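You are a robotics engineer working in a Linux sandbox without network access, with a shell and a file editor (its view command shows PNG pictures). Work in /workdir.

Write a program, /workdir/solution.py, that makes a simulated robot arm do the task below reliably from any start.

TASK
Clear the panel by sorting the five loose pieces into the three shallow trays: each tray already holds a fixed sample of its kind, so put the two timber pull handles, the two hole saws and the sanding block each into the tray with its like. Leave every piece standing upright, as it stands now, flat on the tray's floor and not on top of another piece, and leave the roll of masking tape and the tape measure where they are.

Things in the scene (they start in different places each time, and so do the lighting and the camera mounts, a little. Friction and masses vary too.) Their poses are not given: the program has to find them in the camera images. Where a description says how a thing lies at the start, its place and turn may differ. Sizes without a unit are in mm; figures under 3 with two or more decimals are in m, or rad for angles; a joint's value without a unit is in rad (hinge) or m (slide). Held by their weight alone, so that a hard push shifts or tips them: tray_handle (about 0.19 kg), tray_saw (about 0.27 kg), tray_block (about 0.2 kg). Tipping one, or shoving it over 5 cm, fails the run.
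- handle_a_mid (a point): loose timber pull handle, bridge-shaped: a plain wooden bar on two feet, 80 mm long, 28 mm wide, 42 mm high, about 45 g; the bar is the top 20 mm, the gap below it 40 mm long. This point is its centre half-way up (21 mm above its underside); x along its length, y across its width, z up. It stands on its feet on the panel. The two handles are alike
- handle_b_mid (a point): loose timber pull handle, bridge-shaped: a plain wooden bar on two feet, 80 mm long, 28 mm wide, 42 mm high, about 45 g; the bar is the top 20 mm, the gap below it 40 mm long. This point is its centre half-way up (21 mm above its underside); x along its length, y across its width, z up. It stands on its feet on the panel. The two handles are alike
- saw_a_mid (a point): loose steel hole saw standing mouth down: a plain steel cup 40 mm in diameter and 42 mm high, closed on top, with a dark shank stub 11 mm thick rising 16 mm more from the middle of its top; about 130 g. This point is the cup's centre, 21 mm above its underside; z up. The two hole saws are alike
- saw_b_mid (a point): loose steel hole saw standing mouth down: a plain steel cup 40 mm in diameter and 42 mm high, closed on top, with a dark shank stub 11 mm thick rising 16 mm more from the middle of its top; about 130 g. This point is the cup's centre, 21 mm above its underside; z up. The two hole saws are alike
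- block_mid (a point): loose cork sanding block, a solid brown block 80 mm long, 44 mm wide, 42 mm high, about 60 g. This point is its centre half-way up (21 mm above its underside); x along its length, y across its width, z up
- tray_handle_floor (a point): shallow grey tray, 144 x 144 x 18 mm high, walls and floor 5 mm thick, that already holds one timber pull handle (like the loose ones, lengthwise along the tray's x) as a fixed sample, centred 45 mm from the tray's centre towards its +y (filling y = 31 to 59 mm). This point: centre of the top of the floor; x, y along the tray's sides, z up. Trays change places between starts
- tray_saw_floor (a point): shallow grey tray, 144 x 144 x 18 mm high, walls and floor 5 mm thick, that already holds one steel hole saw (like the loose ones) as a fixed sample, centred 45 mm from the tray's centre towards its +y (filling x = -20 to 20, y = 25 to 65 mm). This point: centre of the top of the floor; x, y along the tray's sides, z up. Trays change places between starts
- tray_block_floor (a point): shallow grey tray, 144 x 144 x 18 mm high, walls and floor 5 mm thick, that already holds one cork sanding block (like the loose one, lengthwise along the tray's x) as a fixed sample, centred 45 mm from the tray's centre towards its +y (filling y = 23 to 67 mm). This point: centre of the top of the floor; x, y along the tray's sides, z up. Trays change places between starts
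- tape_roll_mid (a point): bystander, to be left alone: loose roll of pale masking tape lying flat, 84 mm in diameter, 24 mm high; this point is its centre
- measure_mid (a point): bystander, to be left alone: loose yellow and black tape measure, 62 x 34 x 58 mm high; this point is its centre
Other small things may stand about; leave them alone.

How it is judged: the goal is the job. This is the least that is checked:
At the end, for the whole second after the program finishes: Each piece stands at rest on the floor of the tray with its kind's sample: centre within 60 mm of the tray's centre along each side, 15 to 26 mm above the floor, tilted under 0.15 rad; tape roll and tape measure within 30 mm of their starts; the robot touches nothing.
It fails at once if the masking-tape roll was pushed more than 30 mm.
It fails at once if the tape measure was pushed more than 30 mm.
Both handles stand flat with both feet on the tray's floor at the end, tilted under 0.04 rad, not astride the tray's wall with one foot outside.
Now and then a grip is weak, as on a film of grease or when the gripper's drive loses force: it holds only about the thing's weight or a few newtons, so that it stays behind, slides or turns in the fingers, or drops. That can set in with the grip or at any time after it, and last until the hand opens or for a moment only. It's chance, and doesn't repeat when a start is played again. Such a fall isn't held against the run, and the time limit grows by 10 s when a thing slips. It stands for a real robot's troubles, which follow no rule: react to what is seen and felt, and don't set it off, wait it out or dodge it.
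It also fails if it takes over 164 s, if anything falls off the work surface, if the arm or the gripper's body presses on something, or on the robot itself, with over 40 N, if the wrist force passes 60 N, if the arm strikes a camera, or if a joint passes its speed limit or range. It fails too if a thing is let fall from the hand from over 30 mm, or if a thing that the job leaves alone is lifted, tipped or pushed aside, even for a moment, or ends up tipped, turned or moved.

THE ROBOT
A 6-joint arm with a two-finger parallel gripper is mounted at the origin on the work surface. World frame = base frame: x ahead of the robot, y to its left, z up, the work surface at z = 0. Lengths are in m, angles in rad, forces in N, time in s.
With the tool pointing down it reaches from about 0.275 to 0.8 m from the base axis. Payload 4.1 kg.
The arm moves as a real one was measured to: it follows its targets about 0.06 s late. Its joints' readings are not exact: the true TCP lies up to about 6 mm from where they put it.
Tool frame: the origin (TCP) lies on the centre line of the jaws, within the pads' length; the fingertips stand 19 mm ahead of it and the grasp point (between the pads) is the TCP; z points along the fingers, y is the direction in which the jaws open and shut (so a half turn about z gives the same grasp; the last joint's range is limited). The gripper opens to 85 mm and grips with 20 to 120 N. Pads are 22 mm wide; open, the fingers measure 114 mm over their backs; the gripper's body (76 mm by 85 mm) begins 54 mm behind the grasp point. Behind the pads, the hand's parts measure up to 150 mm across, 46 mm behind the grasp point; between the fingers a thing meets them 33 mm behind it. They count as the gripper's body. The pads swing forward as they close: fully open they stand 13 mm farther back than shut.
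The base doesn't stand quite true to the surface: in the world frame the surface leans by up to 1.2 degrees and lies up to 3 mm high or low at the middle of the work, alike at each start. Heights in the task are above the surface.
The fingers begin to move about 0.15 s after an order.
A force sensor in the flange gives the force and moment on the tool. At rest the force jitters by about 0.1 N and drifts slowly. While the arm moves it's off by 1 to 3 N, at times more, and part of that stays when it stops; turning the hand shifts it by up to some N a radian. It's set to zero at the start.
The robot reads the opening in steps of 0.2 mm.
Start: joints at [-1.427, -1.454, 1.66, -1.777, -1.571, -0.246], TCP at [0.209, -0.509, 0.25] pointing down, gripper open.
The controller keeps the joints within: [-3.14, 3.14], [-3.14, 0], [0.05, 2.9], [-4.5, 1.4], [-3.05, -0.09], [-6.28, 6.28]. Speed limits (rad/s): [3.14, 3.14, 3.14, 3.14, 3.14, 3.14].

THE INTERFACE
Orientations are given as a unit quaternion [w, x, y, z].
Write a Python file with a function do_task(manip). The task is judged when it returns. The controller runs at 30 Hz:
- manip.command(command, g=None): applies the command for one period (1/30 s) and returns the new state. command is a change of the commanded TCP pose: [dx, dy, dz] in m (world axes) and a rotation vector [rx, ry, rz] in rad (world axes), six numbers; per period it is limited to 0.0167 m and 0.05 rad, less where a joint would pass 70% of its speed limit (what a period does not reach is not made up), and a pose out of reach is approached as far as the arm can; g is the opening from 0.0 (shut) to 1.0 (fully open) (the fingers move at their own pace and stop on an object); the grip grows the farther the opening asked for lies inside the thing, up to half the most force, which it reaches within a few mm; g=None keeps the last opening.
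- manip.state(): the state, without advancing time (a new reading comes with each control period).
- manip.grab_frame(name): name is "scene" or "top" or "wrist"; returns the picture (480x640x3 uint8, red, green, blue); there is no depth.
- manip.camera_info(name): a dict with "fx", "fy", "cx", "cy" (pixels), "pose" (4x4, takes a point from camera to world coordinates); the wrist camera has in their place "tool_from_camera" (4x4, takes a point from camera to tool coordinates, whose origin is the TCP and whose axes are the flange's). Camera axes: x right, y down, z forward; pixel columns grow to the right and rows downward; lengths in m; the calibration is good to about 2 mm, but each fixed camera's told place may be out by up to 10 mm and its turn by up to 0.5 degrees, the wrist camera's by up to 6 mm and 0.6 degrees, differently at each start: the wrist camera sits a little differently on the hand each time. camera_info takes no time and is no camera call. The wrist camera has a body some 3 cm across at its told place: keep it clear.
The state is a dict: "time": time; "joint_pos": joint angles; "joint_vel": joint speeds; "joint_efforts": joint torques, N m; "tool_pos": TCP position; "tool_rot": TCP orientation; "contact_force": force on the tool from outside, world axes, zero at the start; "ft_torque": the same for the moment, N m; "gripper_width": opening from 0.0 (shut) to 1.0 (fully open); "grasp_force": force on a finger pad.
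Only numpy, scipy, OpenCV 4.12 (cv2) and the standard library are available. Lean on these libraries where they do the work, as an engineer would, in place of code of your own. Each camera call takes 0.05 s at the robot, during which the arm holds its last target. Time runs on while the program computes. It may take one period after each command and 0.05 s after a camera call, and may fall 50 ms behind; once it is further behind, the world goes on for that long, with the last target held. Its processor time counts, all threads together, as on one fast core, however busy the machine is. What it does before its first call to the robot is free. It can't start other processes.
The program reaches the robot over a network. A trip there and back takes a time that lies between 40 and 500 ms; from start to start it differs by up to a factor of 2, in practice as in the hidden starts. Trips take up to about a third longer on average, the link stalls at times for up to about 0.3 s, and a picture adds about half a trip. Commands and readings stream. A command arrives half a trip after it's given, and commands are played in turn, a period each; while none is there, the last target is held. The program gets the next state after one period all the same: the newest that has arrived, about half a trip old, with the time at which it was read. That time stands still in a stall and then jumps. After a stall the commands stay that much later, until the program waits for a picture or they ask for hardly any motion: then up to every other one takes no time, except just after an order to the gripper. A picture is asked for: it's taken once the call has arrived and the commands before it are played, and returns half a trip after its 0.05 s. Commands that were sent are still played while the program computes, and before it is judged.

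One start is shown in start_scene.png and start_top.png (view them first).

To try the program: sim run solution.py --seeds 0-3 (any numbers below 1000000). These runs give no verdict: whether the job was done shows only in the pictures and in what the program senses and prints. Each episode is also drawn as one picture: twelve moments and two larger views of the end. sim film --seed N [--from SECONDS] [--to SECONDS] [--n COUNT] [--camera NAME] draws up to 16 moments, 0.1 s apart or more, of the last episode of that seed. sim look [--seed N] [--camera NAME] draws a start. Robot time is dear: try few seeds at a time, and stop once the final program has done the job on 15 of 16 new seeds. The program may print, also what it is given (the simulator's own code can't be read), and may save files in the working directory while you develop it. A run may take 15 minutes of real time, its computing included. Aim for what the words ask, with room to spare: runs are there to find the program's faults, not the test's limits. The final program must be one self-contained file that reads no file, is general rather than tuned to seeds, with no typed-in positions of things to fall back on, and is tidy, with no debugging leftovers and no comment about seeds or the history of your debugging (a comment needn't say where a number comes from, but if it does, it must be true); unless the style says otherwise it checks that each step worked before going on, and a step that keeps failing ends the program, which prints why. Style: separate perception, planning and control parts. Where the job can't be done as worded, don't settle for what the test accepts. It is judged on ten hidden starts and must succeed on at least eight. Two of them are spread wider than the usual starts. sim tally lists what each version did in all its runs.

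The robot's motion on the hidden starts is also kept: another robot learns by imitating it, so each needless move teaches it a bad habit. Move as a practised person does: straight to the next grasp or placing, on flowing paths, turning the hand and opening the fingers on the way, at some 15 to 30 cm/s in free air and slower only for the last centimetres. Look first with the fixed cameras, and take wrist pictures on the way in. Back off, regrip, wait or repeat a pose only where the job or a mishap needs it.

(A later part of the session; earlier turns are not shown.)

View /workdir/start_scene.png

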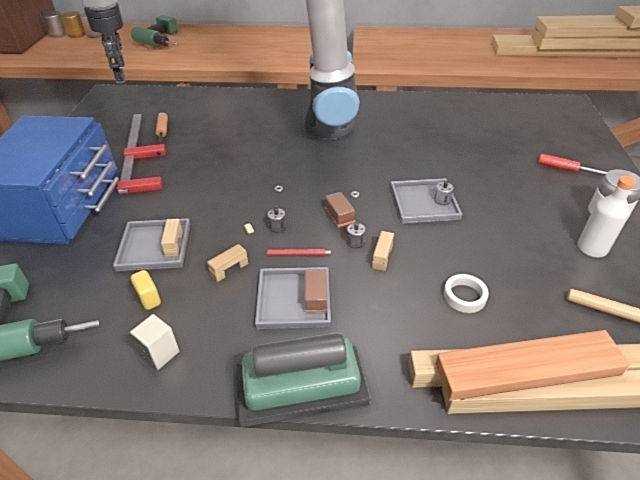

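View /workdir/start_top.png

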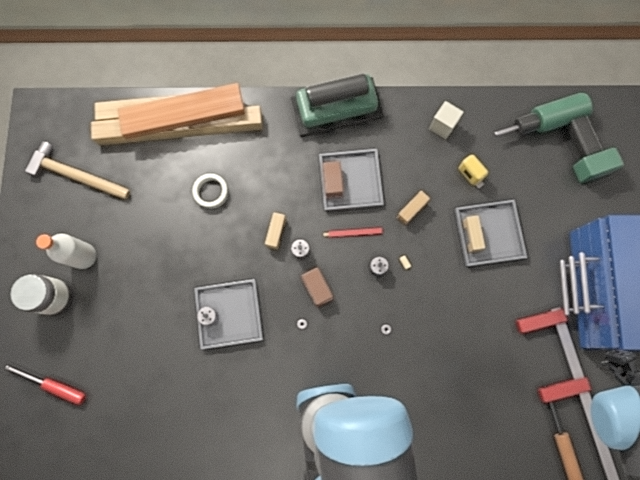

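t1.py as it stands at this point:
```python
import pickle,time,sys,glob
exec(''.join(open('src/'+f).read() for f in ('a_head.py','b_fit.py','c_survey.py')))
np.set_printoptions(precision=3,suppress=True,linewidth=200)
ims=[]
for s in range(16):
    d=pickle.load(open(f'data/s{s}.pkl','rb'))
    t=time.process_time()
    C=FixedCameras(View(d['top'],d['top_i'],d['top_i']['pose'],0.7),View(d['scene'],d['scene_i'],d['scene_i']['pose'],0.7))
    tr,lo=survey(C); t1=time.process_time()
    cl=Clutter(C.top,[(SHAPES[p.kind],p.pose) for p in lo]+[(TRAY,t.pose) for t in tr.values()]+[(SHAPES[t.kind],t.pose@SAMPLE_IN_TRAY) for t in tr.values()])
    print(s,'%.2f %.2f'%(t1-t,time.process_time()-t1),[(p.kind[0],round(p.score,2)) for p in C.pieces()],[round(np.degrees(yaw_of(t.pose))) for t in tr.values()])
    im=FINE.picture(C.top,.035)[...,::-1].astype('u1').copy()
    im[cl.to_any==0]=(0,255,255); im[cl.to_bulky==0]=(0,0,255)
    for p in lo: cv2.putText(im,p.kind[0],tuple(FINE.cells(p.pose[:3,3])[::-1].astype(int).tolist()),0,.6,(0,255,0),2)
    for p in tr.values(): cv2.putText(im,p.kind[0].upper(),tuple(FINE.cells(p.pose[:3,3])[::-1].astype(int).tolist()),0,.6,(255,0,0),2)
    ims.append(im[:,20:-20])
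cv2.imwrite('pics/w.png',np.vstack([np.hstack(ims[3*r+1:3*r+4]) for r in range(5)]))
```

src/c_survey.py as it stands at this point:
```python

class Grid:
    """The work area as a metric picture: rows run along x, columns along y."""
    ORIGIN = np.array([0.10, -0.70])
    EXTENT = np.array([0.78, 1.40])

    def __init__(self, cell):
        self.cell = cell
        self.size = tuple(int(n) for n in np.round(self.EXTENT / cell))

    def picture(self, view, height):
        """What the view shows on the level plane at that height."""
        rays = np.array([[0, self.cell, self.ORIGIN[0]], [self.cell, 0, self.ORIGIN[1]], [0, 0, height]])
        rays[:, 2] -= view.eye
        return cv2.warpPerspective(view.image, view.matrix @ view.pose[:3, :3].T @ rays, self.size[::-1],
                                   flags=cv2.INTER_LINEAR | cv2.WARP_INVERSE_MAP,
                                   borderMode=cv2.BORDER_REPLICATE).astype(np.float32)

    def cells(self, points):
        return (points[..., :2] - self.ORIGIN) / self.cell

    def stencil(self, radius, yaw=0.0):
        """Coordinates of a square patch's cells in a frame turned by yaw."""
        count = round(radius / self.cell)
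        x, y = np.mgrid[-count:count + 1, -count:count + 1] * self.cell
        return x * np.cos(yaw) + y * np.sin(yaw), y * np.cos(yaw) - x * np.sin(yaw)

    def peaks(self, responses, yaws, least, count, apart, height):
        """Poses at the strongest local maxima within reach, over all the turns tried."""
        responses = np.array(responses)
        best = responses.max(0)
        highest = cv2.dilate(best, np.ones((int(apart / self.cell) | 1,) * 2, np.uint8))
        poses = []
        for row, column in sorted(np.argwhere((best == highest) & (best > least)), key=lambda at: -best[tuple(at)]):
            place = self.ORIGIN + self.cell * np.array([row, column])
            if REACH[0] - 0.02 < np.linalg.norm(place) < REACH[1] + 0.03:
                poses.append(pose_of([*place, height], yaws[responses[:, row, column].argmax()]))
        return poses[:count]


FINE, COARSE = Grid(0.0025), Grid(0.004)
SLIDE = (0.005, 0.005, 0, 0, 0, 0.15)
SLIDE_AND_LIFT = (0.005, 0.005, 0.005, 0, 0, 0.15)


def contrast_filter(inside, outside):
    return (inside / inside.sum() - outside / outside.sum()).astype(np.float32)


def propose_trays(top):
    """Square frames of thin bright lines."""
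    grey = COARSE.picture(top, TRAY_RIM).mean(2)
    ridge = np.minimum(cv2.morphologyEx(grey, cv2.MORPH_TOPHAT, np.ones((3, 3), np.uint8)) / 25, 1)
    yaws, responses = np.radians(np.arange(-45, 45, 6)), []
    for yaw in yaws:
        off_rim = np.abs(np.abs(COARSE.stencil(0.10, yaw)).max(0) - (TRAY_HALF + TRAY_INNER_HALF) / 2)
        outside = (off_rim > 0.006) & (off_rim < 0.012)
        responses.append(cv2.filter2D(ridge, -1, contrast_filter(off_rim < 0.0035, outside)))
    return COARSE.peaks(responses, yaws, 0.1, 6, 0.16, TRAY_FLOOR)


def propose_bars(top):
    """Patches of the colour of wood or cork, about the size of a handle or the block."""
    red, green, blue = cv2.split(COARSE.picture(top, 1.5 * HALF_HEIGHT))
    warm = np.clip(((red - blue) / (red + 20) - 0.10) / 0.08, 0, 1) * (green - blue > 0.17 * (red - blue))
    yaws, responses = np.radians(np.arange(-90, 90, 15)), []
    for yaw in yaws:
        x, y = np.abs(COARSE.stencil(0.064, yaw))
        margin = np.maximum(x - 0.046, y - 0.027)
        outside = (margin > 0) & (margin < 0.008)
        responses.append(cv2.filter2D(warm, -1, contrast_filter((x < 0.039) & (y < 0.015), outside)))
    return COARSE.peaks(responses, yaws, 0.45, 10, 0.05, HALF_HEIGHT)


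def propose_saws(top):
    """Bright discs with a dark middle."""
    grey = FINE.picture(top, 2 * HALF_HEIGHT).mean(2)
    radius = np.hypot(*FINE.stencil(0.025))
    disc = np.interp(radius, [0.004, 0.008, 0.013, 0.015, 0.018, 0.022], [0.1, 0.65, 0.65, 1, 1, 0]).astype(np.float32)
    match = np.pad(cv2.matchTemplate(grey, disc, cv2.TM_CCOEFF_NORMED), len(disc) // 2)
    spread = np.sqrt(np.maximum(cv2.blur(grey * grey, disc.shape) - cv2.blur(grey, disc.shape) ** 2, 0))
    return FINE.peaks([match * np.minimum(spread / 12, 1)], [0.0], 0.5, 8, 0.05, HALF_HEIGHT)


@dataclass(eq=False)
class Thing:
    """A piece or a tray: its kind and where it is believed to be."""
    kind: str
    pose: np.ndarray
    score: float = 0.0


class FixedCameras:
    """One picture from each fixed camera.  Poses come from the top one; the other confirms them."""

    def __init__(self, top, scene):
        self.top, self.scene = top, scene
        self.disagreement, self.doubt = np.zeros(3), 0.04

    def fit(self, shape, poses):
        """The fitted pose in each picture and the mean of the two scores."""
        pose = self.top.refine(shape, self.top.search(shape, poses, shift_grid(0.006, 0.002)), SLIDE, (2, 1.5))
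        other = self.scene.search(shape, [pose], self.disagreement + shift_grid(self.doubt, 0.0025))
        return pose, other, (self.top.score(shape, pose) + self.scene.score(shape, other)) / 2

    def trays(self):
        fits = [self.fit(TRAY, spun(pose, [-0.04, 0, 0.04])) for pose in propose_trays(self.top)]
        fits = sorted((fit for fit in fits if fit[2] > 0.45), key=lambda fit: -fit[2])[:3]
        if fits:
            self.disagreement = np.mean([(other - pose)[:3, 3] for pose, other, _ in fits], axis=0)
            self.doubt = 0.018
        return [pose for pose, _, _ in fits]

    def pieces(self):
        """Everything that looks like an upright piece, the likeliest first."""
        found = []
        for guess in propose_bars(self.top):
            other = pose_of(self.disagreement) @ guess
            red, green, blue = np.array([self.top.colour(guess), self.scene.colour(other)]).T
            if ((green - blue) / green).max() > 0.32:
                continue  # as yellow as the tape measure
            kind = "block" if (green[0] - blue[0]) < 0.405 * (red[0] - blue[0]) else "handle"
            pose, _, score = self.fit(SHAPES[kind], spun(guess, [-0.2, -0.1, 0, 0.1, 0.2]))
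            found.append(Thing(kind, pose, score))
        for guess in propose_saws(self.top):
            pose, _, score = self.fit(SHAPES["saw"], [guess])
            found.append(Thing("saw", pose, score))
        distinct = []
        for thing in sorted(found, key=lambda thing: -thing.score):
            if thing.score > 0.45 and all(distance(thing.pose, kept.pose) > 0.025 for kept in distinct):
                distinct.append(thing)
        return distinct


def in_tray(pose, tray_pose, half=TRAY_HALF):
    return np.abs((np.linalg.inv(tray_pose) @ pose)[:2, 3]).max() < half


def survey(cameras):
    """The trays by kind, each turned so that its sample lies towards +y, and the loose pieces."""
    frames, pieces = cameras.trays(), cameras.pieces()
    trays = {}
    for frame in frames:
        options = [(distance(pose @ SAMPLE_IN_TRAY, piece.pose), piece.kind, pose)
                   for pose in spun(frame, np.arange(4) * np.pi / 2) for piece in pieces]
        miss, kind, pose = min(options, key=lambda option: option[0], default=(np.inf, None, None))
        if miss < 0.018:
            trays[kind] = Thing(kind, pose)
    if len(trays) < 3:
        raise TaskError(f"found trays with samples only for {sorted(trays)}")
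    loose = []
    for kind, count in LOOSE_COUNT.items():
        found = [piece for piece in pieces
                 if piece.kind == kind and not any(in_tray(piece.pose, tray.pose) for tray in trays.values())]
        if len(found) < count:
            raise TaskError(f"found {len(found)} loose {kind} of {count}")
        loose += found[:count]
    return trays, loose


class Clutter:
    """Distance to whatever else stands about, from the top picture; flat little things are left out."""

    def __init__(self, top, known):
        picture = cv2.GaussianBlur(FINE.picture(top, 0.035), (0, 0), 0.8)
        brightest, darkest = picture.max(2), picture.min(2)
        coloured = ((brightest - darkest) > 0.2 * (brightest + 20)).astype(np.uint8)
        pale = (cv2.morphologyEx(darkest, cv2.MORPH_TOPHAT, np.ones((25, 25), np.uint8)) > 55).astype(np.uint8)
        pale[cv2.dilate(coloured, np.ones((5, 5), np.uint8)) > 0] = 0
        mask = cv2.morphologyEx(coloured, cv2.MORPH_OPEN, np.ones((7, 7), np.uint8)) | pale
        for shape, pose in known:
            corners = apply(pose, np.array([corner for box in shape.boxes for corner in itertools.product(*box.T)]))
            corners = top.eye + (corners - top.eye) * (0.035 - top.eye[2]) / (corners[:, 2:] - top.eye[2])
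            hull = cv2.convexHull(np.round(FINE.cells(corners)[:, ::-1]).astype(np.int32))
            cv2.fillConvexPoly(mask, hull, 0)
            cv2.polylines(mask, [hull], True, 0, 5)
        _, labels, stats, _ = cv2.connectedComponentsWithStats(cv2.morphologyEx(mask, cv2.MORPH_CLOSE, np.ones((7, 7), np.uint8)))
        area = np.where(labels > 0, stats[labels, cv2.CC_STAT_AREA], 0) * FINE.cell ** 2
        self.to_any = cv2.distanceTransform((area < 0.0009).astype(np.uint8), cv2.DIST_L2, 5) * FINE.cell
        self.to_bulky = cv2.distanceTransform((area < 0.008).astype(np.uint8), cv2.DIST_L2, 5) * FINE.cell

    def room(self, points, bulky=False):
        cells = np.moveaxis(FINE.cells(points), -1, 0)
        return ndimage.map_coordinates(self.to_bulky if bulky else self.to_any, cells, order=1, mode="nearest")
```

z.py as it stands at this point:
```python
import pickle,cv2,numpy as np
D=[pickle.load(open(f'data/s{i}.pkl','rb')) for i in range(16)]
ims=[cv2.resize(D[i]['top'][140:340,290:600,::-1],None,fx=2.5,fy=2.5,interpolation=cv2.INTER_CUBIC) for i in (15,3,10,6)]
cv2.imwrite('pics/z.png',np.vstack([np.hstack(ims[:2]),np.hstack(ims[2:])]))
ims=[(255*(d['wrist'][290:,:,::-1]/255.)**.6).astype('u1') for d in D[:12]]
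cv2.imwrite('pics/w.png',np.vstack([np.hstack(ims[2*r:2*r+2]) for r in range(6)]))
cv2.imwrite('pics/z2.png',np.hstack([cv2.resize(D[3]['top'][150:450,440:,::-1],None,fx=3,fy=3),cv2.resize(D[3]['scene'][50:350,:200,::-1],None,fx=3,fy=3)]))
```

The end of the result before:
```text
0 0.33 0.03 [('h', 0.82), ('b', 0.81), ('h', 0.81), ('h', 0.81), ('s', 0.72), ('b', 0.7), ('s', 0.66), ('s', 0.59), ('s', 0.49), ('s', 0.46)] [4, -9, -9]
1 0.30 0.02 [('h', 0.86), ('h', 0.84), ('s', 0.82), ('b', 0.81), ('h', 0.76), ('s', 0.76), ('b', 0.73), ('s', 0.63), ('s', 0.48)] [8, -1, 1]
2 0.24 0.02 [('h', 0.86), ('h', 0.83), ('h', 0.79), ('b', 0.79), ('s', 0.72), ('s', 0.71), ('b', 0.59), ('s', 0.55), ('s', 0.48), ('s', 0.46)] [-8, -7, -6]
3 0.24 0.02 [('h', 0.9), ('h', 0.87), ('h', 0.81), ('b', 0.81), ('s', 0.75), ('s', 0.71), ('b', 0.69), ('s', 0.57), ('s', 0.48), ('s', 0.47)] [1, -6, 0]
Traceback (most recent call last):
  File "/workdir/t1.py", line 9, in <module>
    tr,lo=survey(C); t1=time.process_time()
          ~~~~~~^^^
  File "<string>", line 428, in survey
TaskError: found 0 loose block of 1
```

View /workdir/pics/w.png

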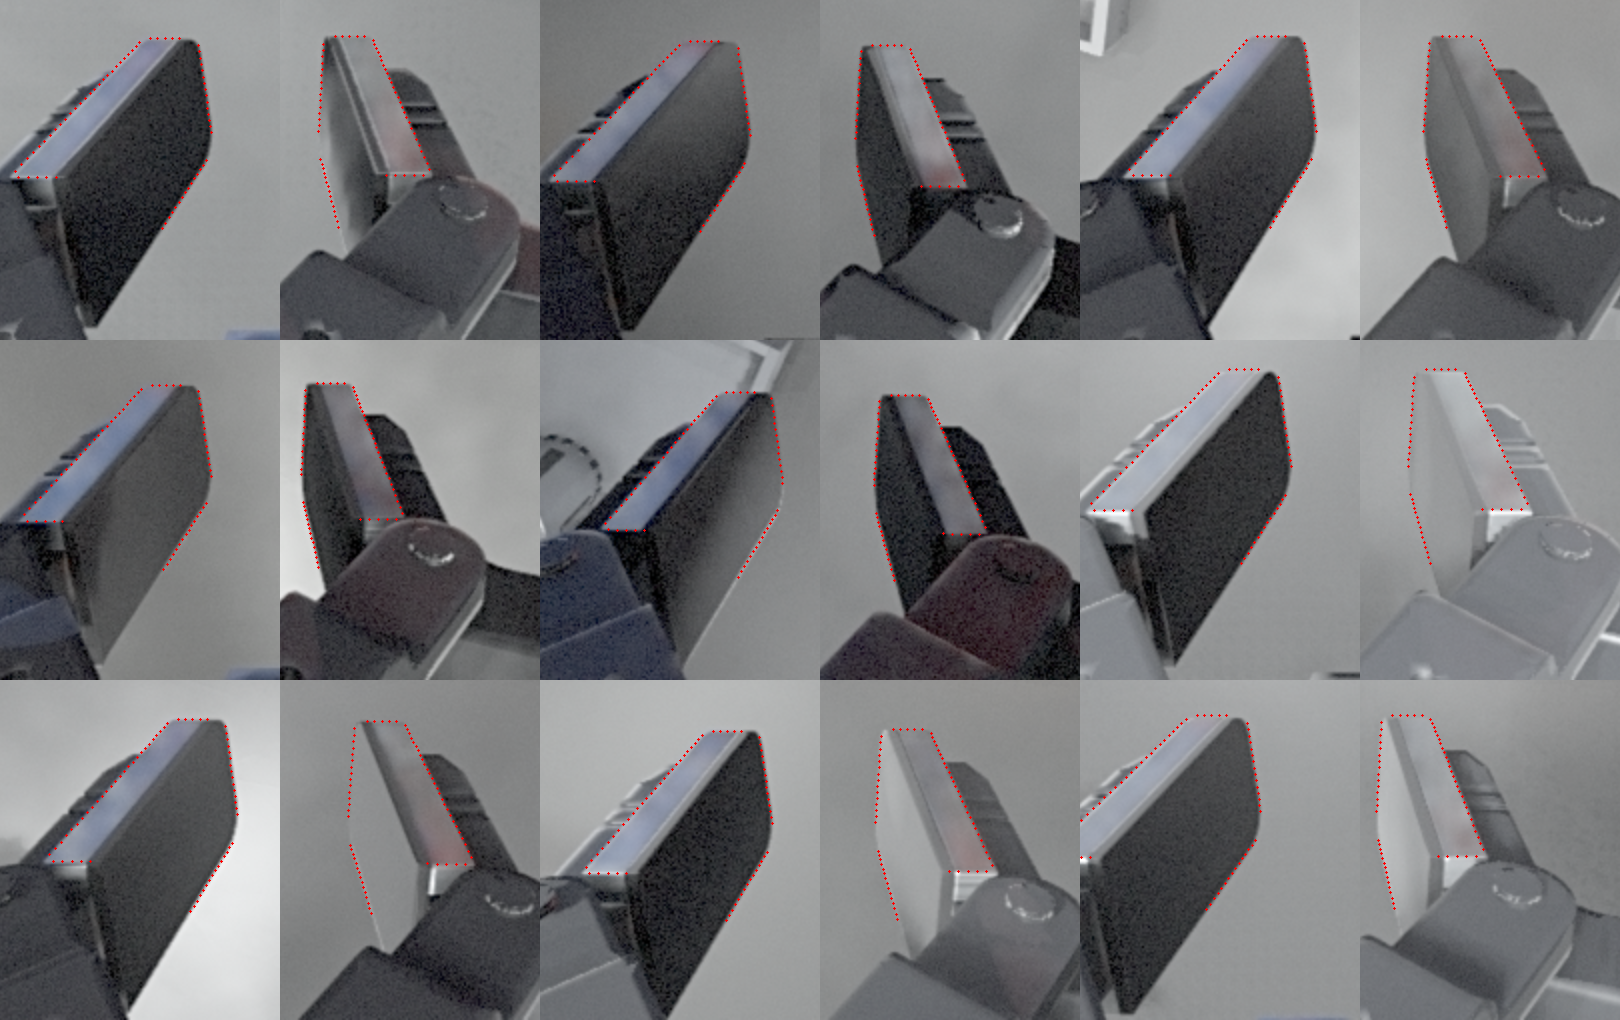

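```bash
cd /workdir; cat > t3.py <<'E'
import pickle,time,sys,glob
exec(''.join(open('src/'+f).read() for f in ('a_head.py','b_fit.py','c_survey.py')))
np.set_printoptions(precision=3,suppress=True,linewidth=200)
d=pickle.load(open(f'data/s4.pkl','rb'))
C=FixedCameras(View(d['top'],d['top_i'],d['top_i']['pose'],0.7),View(d['scene'],d['scene_i'],d['scene_i']['pose'],0.7))
C.trays()
for g in propose_bars(C.top):
    a,b=C.top.colour(g),C.scene.colour(pose_of(C.disagreement)@g)
    print(g[:2,3],yaw_of(g),a,b,(a[1]-a[2])/(a[0]-a[2]),[C.fit(SHAPES[k],spun(g,[-.2,-.1,0,.1,.2]))[2] for k in ('handle','block')])
E
python3 t3.py
```

```text
[ 0.496 -0.356] 0.0 [164. 127. 108.] [130. 102.  91.] 0.3392857142857143 [0.4445877969264984, 0.6725606322288513]
[0.436 0.456] -0.2617993877991494 [254. 218. 171.] [223. 184. 147.] 0.5662650602409639 [0.7655317783355713, 0.5254961252212524]
[ 0.672 -0.372] -0.2617993877991494 [255. 245. 147.] [203. 178. 107.] 0.9074074074074074 [0.5300351977348328, 0.4699130654335022]
[ 0.536 -0.16 ] -0.2617993877991494 [238. 195. 153.] [197. 164. 136.] 0.49411764705882355 [0.7967259585857391, 0.516590341925621]
[0.556 0.256] 0.7853981633974483 [255. 216. 170.] [225. 185. 152.] 0.5411764705882353 [0.7803176939487457, 0.5392142087221146]
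[ 0.664 -0.268] -0.7853981633974483 [190. 148. 126.] [155. 124. 111.] 0.34375 [0.023055672645568848, 0.11721418052911758]
```

```bash
cd /workdir; python3 - <<'E'
p='/workdir/src/c_survey.py';s=open(p).read()
s=s.replace("spun(guess, [-0.2, -0.1, 0, 0.1, 0.2])","spun(guess, np.radians(np.arange(-90, 90, 7.5)))")
s=s.replace("shift_grid(0.006, 0.002)), SLIDE","shift_grid(0.008, 0.002)), SLIDE")
a=s.index("    trays = {}\n");b=s.index("    loose = []")
s=s[:a]+'''    if len(frames) < 3:
        raise TaskError(f"found {len(frames)} trays of 3")
    trays = {}
    for kind in ("handle", "block", "saw"):
        poses = [pose for frame in frames for pose in spun(frame, np.arange(4) * np.pi / 2)]
        if kind == "saw":  # steel on grey is faint, so this is the tray left over
            best = max(poses, key=lambda pose: cameras.fit(SHAPES[kind], [pose @ SAMPLE_IN_TRAY])[2])
        else:
            best = next((pose for pose in poses for piece in pieces
                         if piece.kind == kind and distance(pose @ SAMPLE_IN_TRAY, piece.pose) < 0.018), None)
        if best is None:
            raise TaskError(f"found no tray with a sample {kind}")
        trays[kind] = Thing(kind, best)
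        frames = [frame for frame in frames if distance(frame, best) > TRAY_HALF]
'''+s[b:]
open(p,'w').write(s)
E
OMP_NUM_THREADS=1 python3 t1.py
```

View /workdir/pics/w.png

```text
0 0.32 0.03 [('h', 0.82), ('h', 0.81), ('b', 0.81), ('h', 0.81), ('s', 0.72), ('b', 0.7), ('s', 0.66), ('s', 0.59), ('s', 0.49), ('s', 0.46)] [-9, -9, 4]
1 0.26 0.02 [('h', 0.86), ('h', 0.84), ('s', 0.82), ('b', 0.81), ('h', 0.76), ('s', 0.76), ('b', 0.73), ('s', 0.63), ('s', 0.48)] [8, 1, -1]
2 0.25 0.02 [('h', 0.86), ('h', 0.83), ('h', 0.8), ('b', 0.79), ('s', 0.72), ('s', 0.71), ('b', 0.59), ('s', 0.55), ('s', 0.48), ('s', 0.46)] [-7, -6, -8]
3 0.43 0.02 [('h', 0.9), ('h', 0.87), ('h', 0.81), ('b', 0.81), ('s', 0.75), ('s', 0.71), ('b', 0.69), ('s', 0.57), ('s', 0.48), ('s', 0.47)] [1, 0, -6]
4 0.35 0.03 [('s', 0.83), ('h', 0.8), ('s', 0.79), ('h', 0.77), ('h', 0.77), ('s', 0.75), ('b', 0.67), ('b', 0.56), ('s', 0.47)] [-8, -1, -6]
5 0.34 0.02 [('h', 0.83), ('b', 0.82), ('h', 0.81), ('s', 0.79), ('s', 0.78), ('h', 0.75), ('b', 0.74), ('s', 0.7), ('s', 0.49), ('s', 0.46)] [-4, -5, -8]
6 0.26 0.02 [('h', 0.85), ('s', 0.81), ('h', 0.8), ('s', 0.78), ('s', 0.77), ('b', 0.77), ('h', 0.73), ('b', 0.73), ('s', 0.49)] [-2, 6, -3]
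7 0.26 0.02 [('h', 0.85), ('h', 0.79), ('b', 0.79), ('s', 0.76), ('b', 0.72), ('h', 0.71), ('s', 0.71), ('s', 0.68), ('s', 0.47), ('s', 0.46)] [-5, -3, 6]
8 0.27 0.02 [('h', 0.84), ('s', 0.83), ('b', 0.81), ('s', 0.78), ('h', 0.75), ('h', 0.75), ('b', 0.67), ('s', 0.47)] [5, -4, -3]
9 0.26 0.02 [('h', 0.83), ('h', 0.8), ('b', 0.79), ('s', 0.75), ('s', 0.75), ('h', 0.7), ('b', 0.65), ('s', 0.62), ('s', 0.49)] [4, -7, 7]
10 0.26 0.02 [('s', 0.8), ('h', 0.78), ('h', 0.76), ('h', 0.75), ('s', 0.73), ('b', 0.72), ('b', 0.7), ('s', 0.64), ('s', 0.48)] [-6, -3, 6]
11 0.26 0.02 [('s', 0.87), ('h', 0.86), ('s', 0.84), ('b', 0.8), ('h', 0.8), ('b', 0.76), ('h', 0.75), ('s', 0.75), ('s', 0.46)] [-8, 0, -6]
12 0.27 0.02 [('h', 0.84), ('b', 0.81), ('h', 0.81), ('s', 0.77), ('s', 0.73), ('s', 0.73), ('h', 0.72), ('b', 0.61), ('s', 0.51), ('s', 0.48)] [-6, 1, -7]
13 0.26 0.02 [('h', 0.88), ('h', 0.81), ('h', 0.77), ('b', 0.76), ('s', 0.73), ('s', 0.71), ('s', 0.64), ('b', 0.64), ('s', 0.46)] [-4, 5, -9]
14 0.32 0.02 [('h', 0.85), ('h', 0.85), ('h', 0.8), ('b', 0.79), ('b', 0.74), ('s', 0.74), ('s', 0.7), ('s', 0.62), ('s', 0.48)] [6, -7, 4]
15 0.30 0.02 [('h', 0.85), ('h', 0.84), ('h', 0.77), ('b', 0.75), ('b', 0.75), ('s', 0.73), ('s', 0.73), ('s', 0.57)] [-8, 6, -3]
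```

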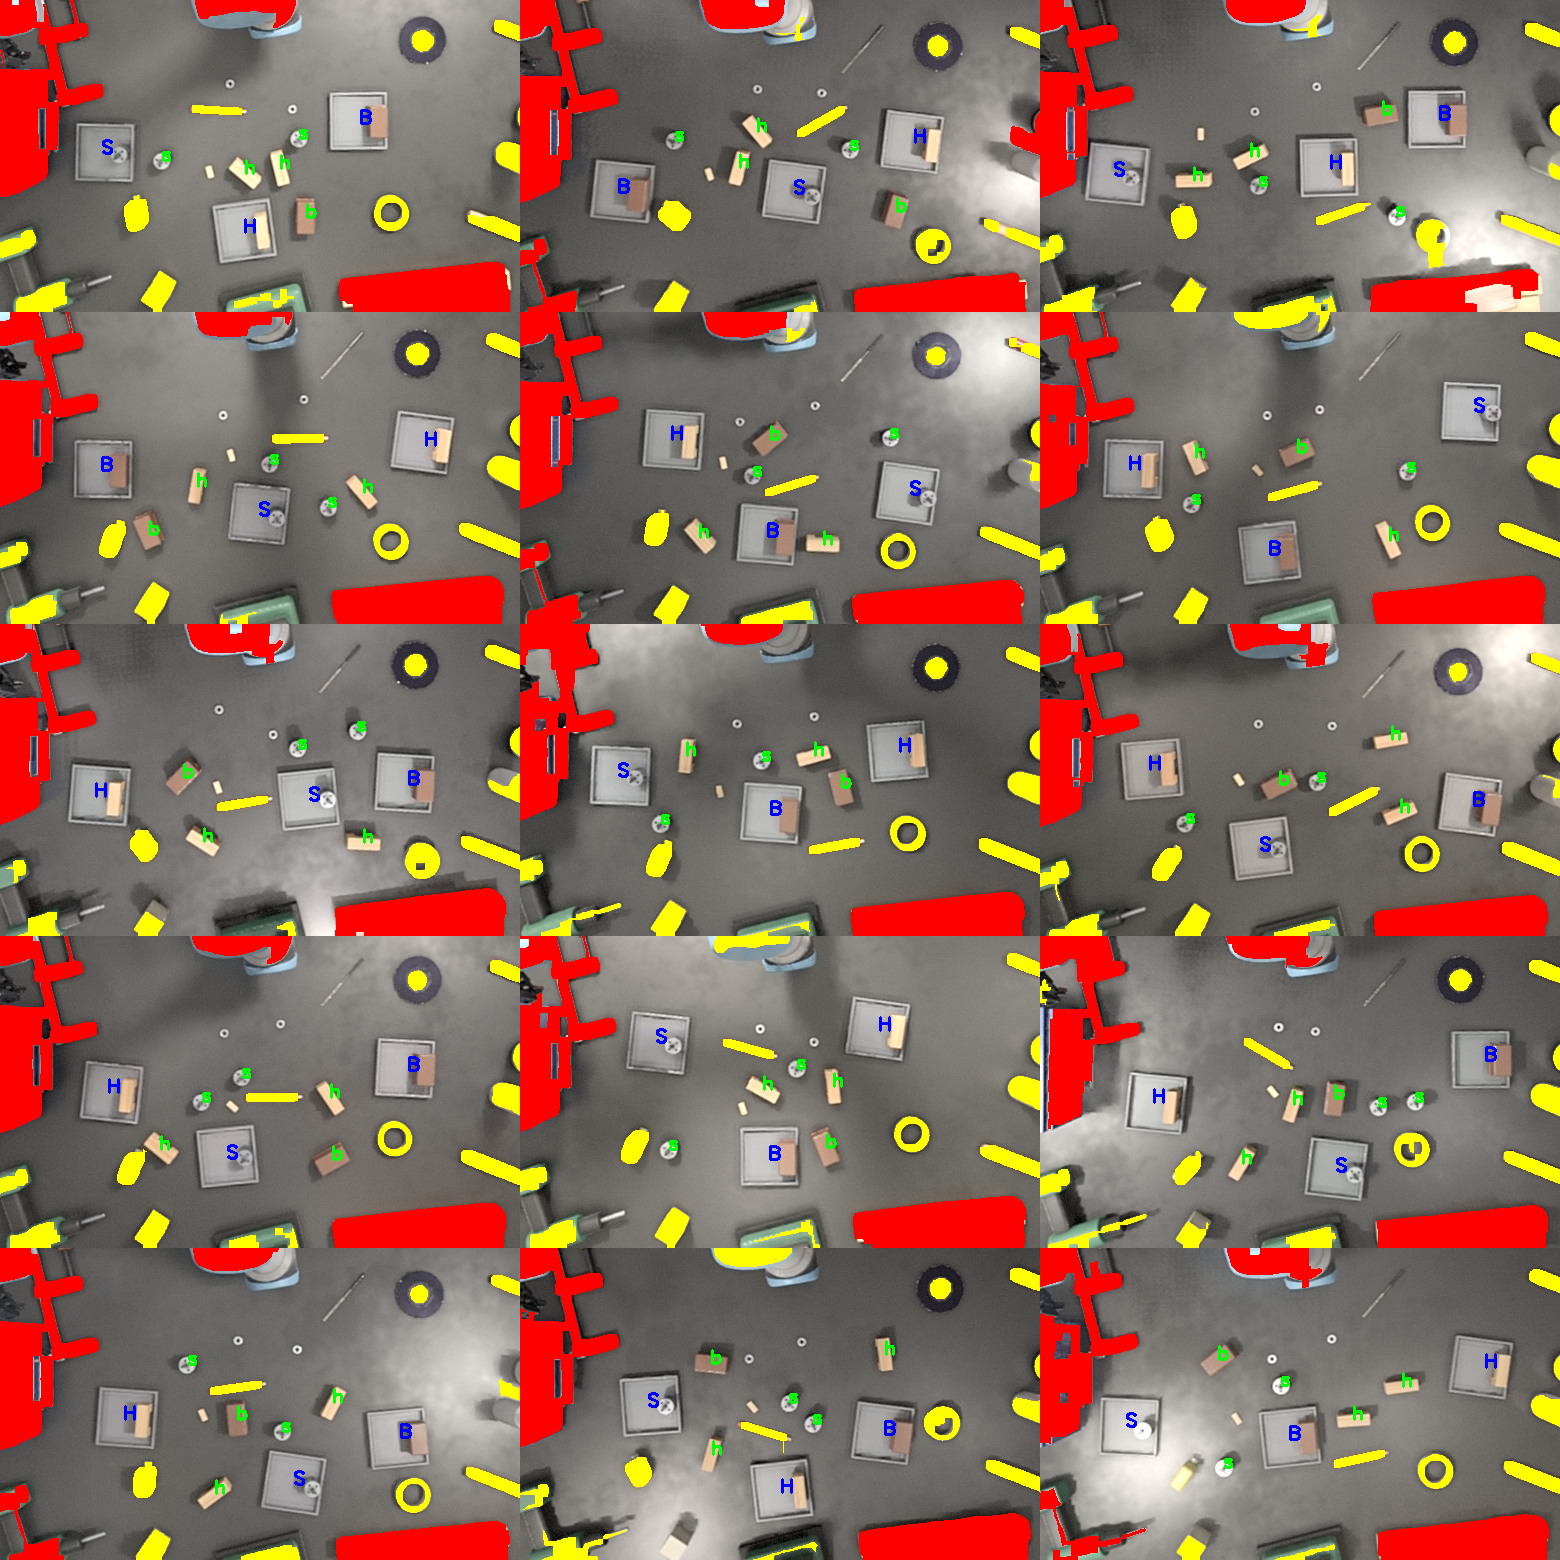

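```bash
cd /workdir; python3 - <<'E'
p='/workdir/src/c_survey.py';s=open(p).read()
s=s.replace("> 0.2 * (brightest + 20))","> np.minimum(0.2 * (brightest + 20), 36))").replace("cv2.MORPH_OPEN, np.ones((7, 7), np.uint8))","cv2.MORPH_OPEN, cv2.getStructuringElement(cv2.MORPH_ELLIPSE, (11, 11)))")
open(p,'w').write(s)
E
cat > probe2.py <<'E'
import pickle
def do_task(m):
    log=[];pics=[]
    s=m.state()
    C=FixedCameras(*[View(m.grab_frame(n),m.camera_info(n),m.camera_info(n)['pose'],0.7) for n in ('top','scene')])
    tr,lo=survey(C)
    cur=np.r_[s['tool_pos'],yaw_of(Rotation.from_quat(s['tool_rot'],scalar_first=True).as_matrix())]
    def step(q,g=None):
        nonlocal cur
        st=m.command(np.r_[q[:3]-cur[:3],0,0,q[3]-cur[3]],g); cur=q.copy(); log.append((cur.copy(),st)); return st
    def go(q,T,g=None):
        a=cur.copy();q=np.array(q,float);n=int(T*30)
        for i in range(1,n+1):
            u=i/n; step(a+(q-a)*(10*u**3-15*u**4+6*u**5),g)
    def pic(tag):
        a=m.state(); im=m.grab_frame('wrist'); pics.append(dict(tag=tag,im=im,a=a,b=m.state(),cur=cur.copy()))
    pic('start')
    for kind,slot in (('handle',(.03,-.018,np.pi/2)),('saw',(.03,-.022,np.pi/2)),('block',(0,-.025,0))):
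        p=[x for x in lo if x.kind==kind][0]
        y=cur[3]+wrap(yaw_of(p.pose)-cur[3],np.pi)
        if cur[2]>.2: go([*p.pose[:2,3],.2,y],3,(WIDTH[kind]+.022)/.085)
        go([*p.pose[:2,3],.115,y],2.2,(WIDTH[kind]+.022)/.085); pic(kind)
        go(cur,.3); pic(kind)
        t=tr[kind].pose@pose_of([*slot[:2],0],slot[2]); y=cur[3]+wrap(yaw_of(t)-cur[3],np.pi)
        go([*t[:2,3],.115,y],2.2,(WIDTH[kind])/.085); pic('tray_'+kind)
    pickle.dump(dict(log=log,pics=pics,tr={k:t.pose for k,t in tr.items()},lo=[(p.kind,p.pose) for p in lo],info=m.camera_info('wrist')),open('/workdir/data/w_%d.pkl'%(int(C.top.eye[0]*1e8)%1000000),'wb'))
E
cat src/a_head.py src/b_fit.py src/c_survey.py probe2.py > p2.py; sim run p2.py --seeds 2-3; ls data/w_*
cat > z.py <<'E'
import pickle,cv2,numpy as np,glob
np.set_printoptions(precision=4,suppress=True,linewidth=200)
ims=[]
for f in glob.glob('data/w_*'):
    d=pickle.load(open(f,'rb'))
    for p in d['pics']:
        print(p['tag'],p['a']['time'],p['b']['time'],(p['a']['tool_pos']-p['cur'][:3])*1000,(p['b']['tool_pos']-p['cur'][:3])*1000,p['b']['gripper_width']*85,p['b']['contact_force'])
    ims+=[cv2.resize(d['pics'][i]['im'][...,::-1],None,fx=.8,fy=.8) for i in (1,3,4,6,7,9)]
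cv2.imwrite('pics/z.png',np.vstack([np.hstack(ims[3*r:3*r+3]) for r in range(4)]))
E
python3 z.py
```

View /workdir/pics/z.png

```text
seed 2: ran (20.09 s, 0.18 s of it while the program computed)
  peaks (forces smoothed over 0.04 s; joint_speed as a share of its limit): {'wrist_N': 4.52, 'joint_speed': 0.46}
seed 3: ran (20.62 s, 0.35 s of it while the program computed)
  peaks (forces smoothed over 0.04 s; joint_speed as a share of its limit): {'wrist_N': 2.06, 'joint_speed': 0.65}
seed 2 drawn, picture: /workdir/pics/film_35_2.png
seed 3 drawn, picture: /workdir/pics/film_35_3.png
2 run
data/w_684689.pkl
data/w_941188.pkl
start 0.6167 0.7583 [-0.0033  0.0016  0.0222] [0.0002 0.0008 0.025 ] 85.01194379391102 [ 0.0801 -0.0212 -0.0873]
handle 5.9583 6.1167 [-0.0225  0.0149  0.1344] [-0.0095 -0.006   0.0041] 49.96885245901639 [-0.1566 -0.1045 -0.2355]
handle 6.4167 6.575 [0.0045 0.0201 0.0178] [-0.0002  0.0093  0.0198] 49.96885245901639 [ 0.0042  0.1002 -0.3176]
tray_handle 8.775 8.95 [-0.3144 -0.8774  0.0099] [0.0041 0.0419 0.0113] 28.06692037470726 [-0.165  -0.6163 -0.2815]
saw 11.15 11.3083 [-0.1892 -0.2601 -0.0147] [-0.0219  0.0255 -0.0061] 61.974355971896955 [-1.5021 -0.1653 -0.4905]
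saw 11.6083 11.7583 [-0.0229 -0.0073 -0.0096] [-0.0096  0.0041  0.0068] 61.974355971896955 [-1.6808 -0.1669 -0.5289]
tray_saw 13.9583 14.125 [ 5.9165 60.1113 -0.0859] [ 5.8527 58.7381 -0.0468] 40.07242388758782 [-2.2121 -1.0011 -0.4126]
block 16.325 16.475 [18.464  10.1573  0.0045] [18.1934 11.2907  0.0125] 66.03026932084308 [-2.0195 -2.0689 -0.0357]
block 16.775 16.9333 [18.2082 11.2354 -0.0121] [18.2185 11.2343  0.0047] 66.03026932084308 [-1.9445 -2.0653 -0.3593]
tray_block 19.1333 19.2917 [18.1851 11.04   -0.0313] [18.1842 11.2402 -0.0375] 43.966100702576114 [-0.5728 -2.7337 -0.3645]
start 0.3917 0.5 [ 0.0032 -0.0049 -0.0034] [ 0.0078 -0.0111  0.0064] 85.01194379391102 [-0.1126  0.0183 -0.0891]
handle 5.7083 5.825 [-0.0354 -0.0093  0.0461] [-0.0204 -0.0288  0.001 ] 49.96885245901639 [-1.6041 -1.1076  0.5093]
handle 6.125 6.2333 [-0.0174 -0.0078  0.0161] [-0.0041 -0.0347  0.0388] 49.96885245901639 [-1.6773 -1.0915  0.308 ]
tray_handle 8.4333 8.55 [-0.0679 -0.2326 -0.0102] [-0.0273  0.0105 -0.0206] 28.06692037470726 [-0.1834 -1.0784 -0.1235]
saw 10.75 10.8667 [0.005  0.0638 0.0143] [-0.0183 -0.0265  0.0182] 61.974355971896955 [-2.4169 -0.2651 -0.1981]
saw 11.1583 11.2833 [-0.0089 -0.002   0.0192] [-0.0151 -0.0117  0.0218] 61.974355971896955 [-2.3878 -0.1508  0.0967]
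tray_saw 13.4833 13.6 [-0.0819  0.0314 -0.0004] [-0.0024 -0.0334  0.0072] 40.07242388758782 [-1.0218 -0.7598  0.1157]
block 15.8 15.9167 [-0.0554 -0.1364 -0.0198] [-0.0356  0.0419 -0.0115] 66.03026932084308 [-0.3468  1.4474  0.0836]
block 16.2167 16.3333 [-0.0251 -0.0204  0.0033] [-0.0242 -0.0004 -0.002 ] 66.03026932084308 [-0.2267  1.4135  0.1235]
tray_block 18.525 18.775 [ 3.7746 57.8551 -0.0411] [ 3.4483 51.5257 -0.0188] 43.966100702576114 [-0.0021  1.7962  0.0099]
```

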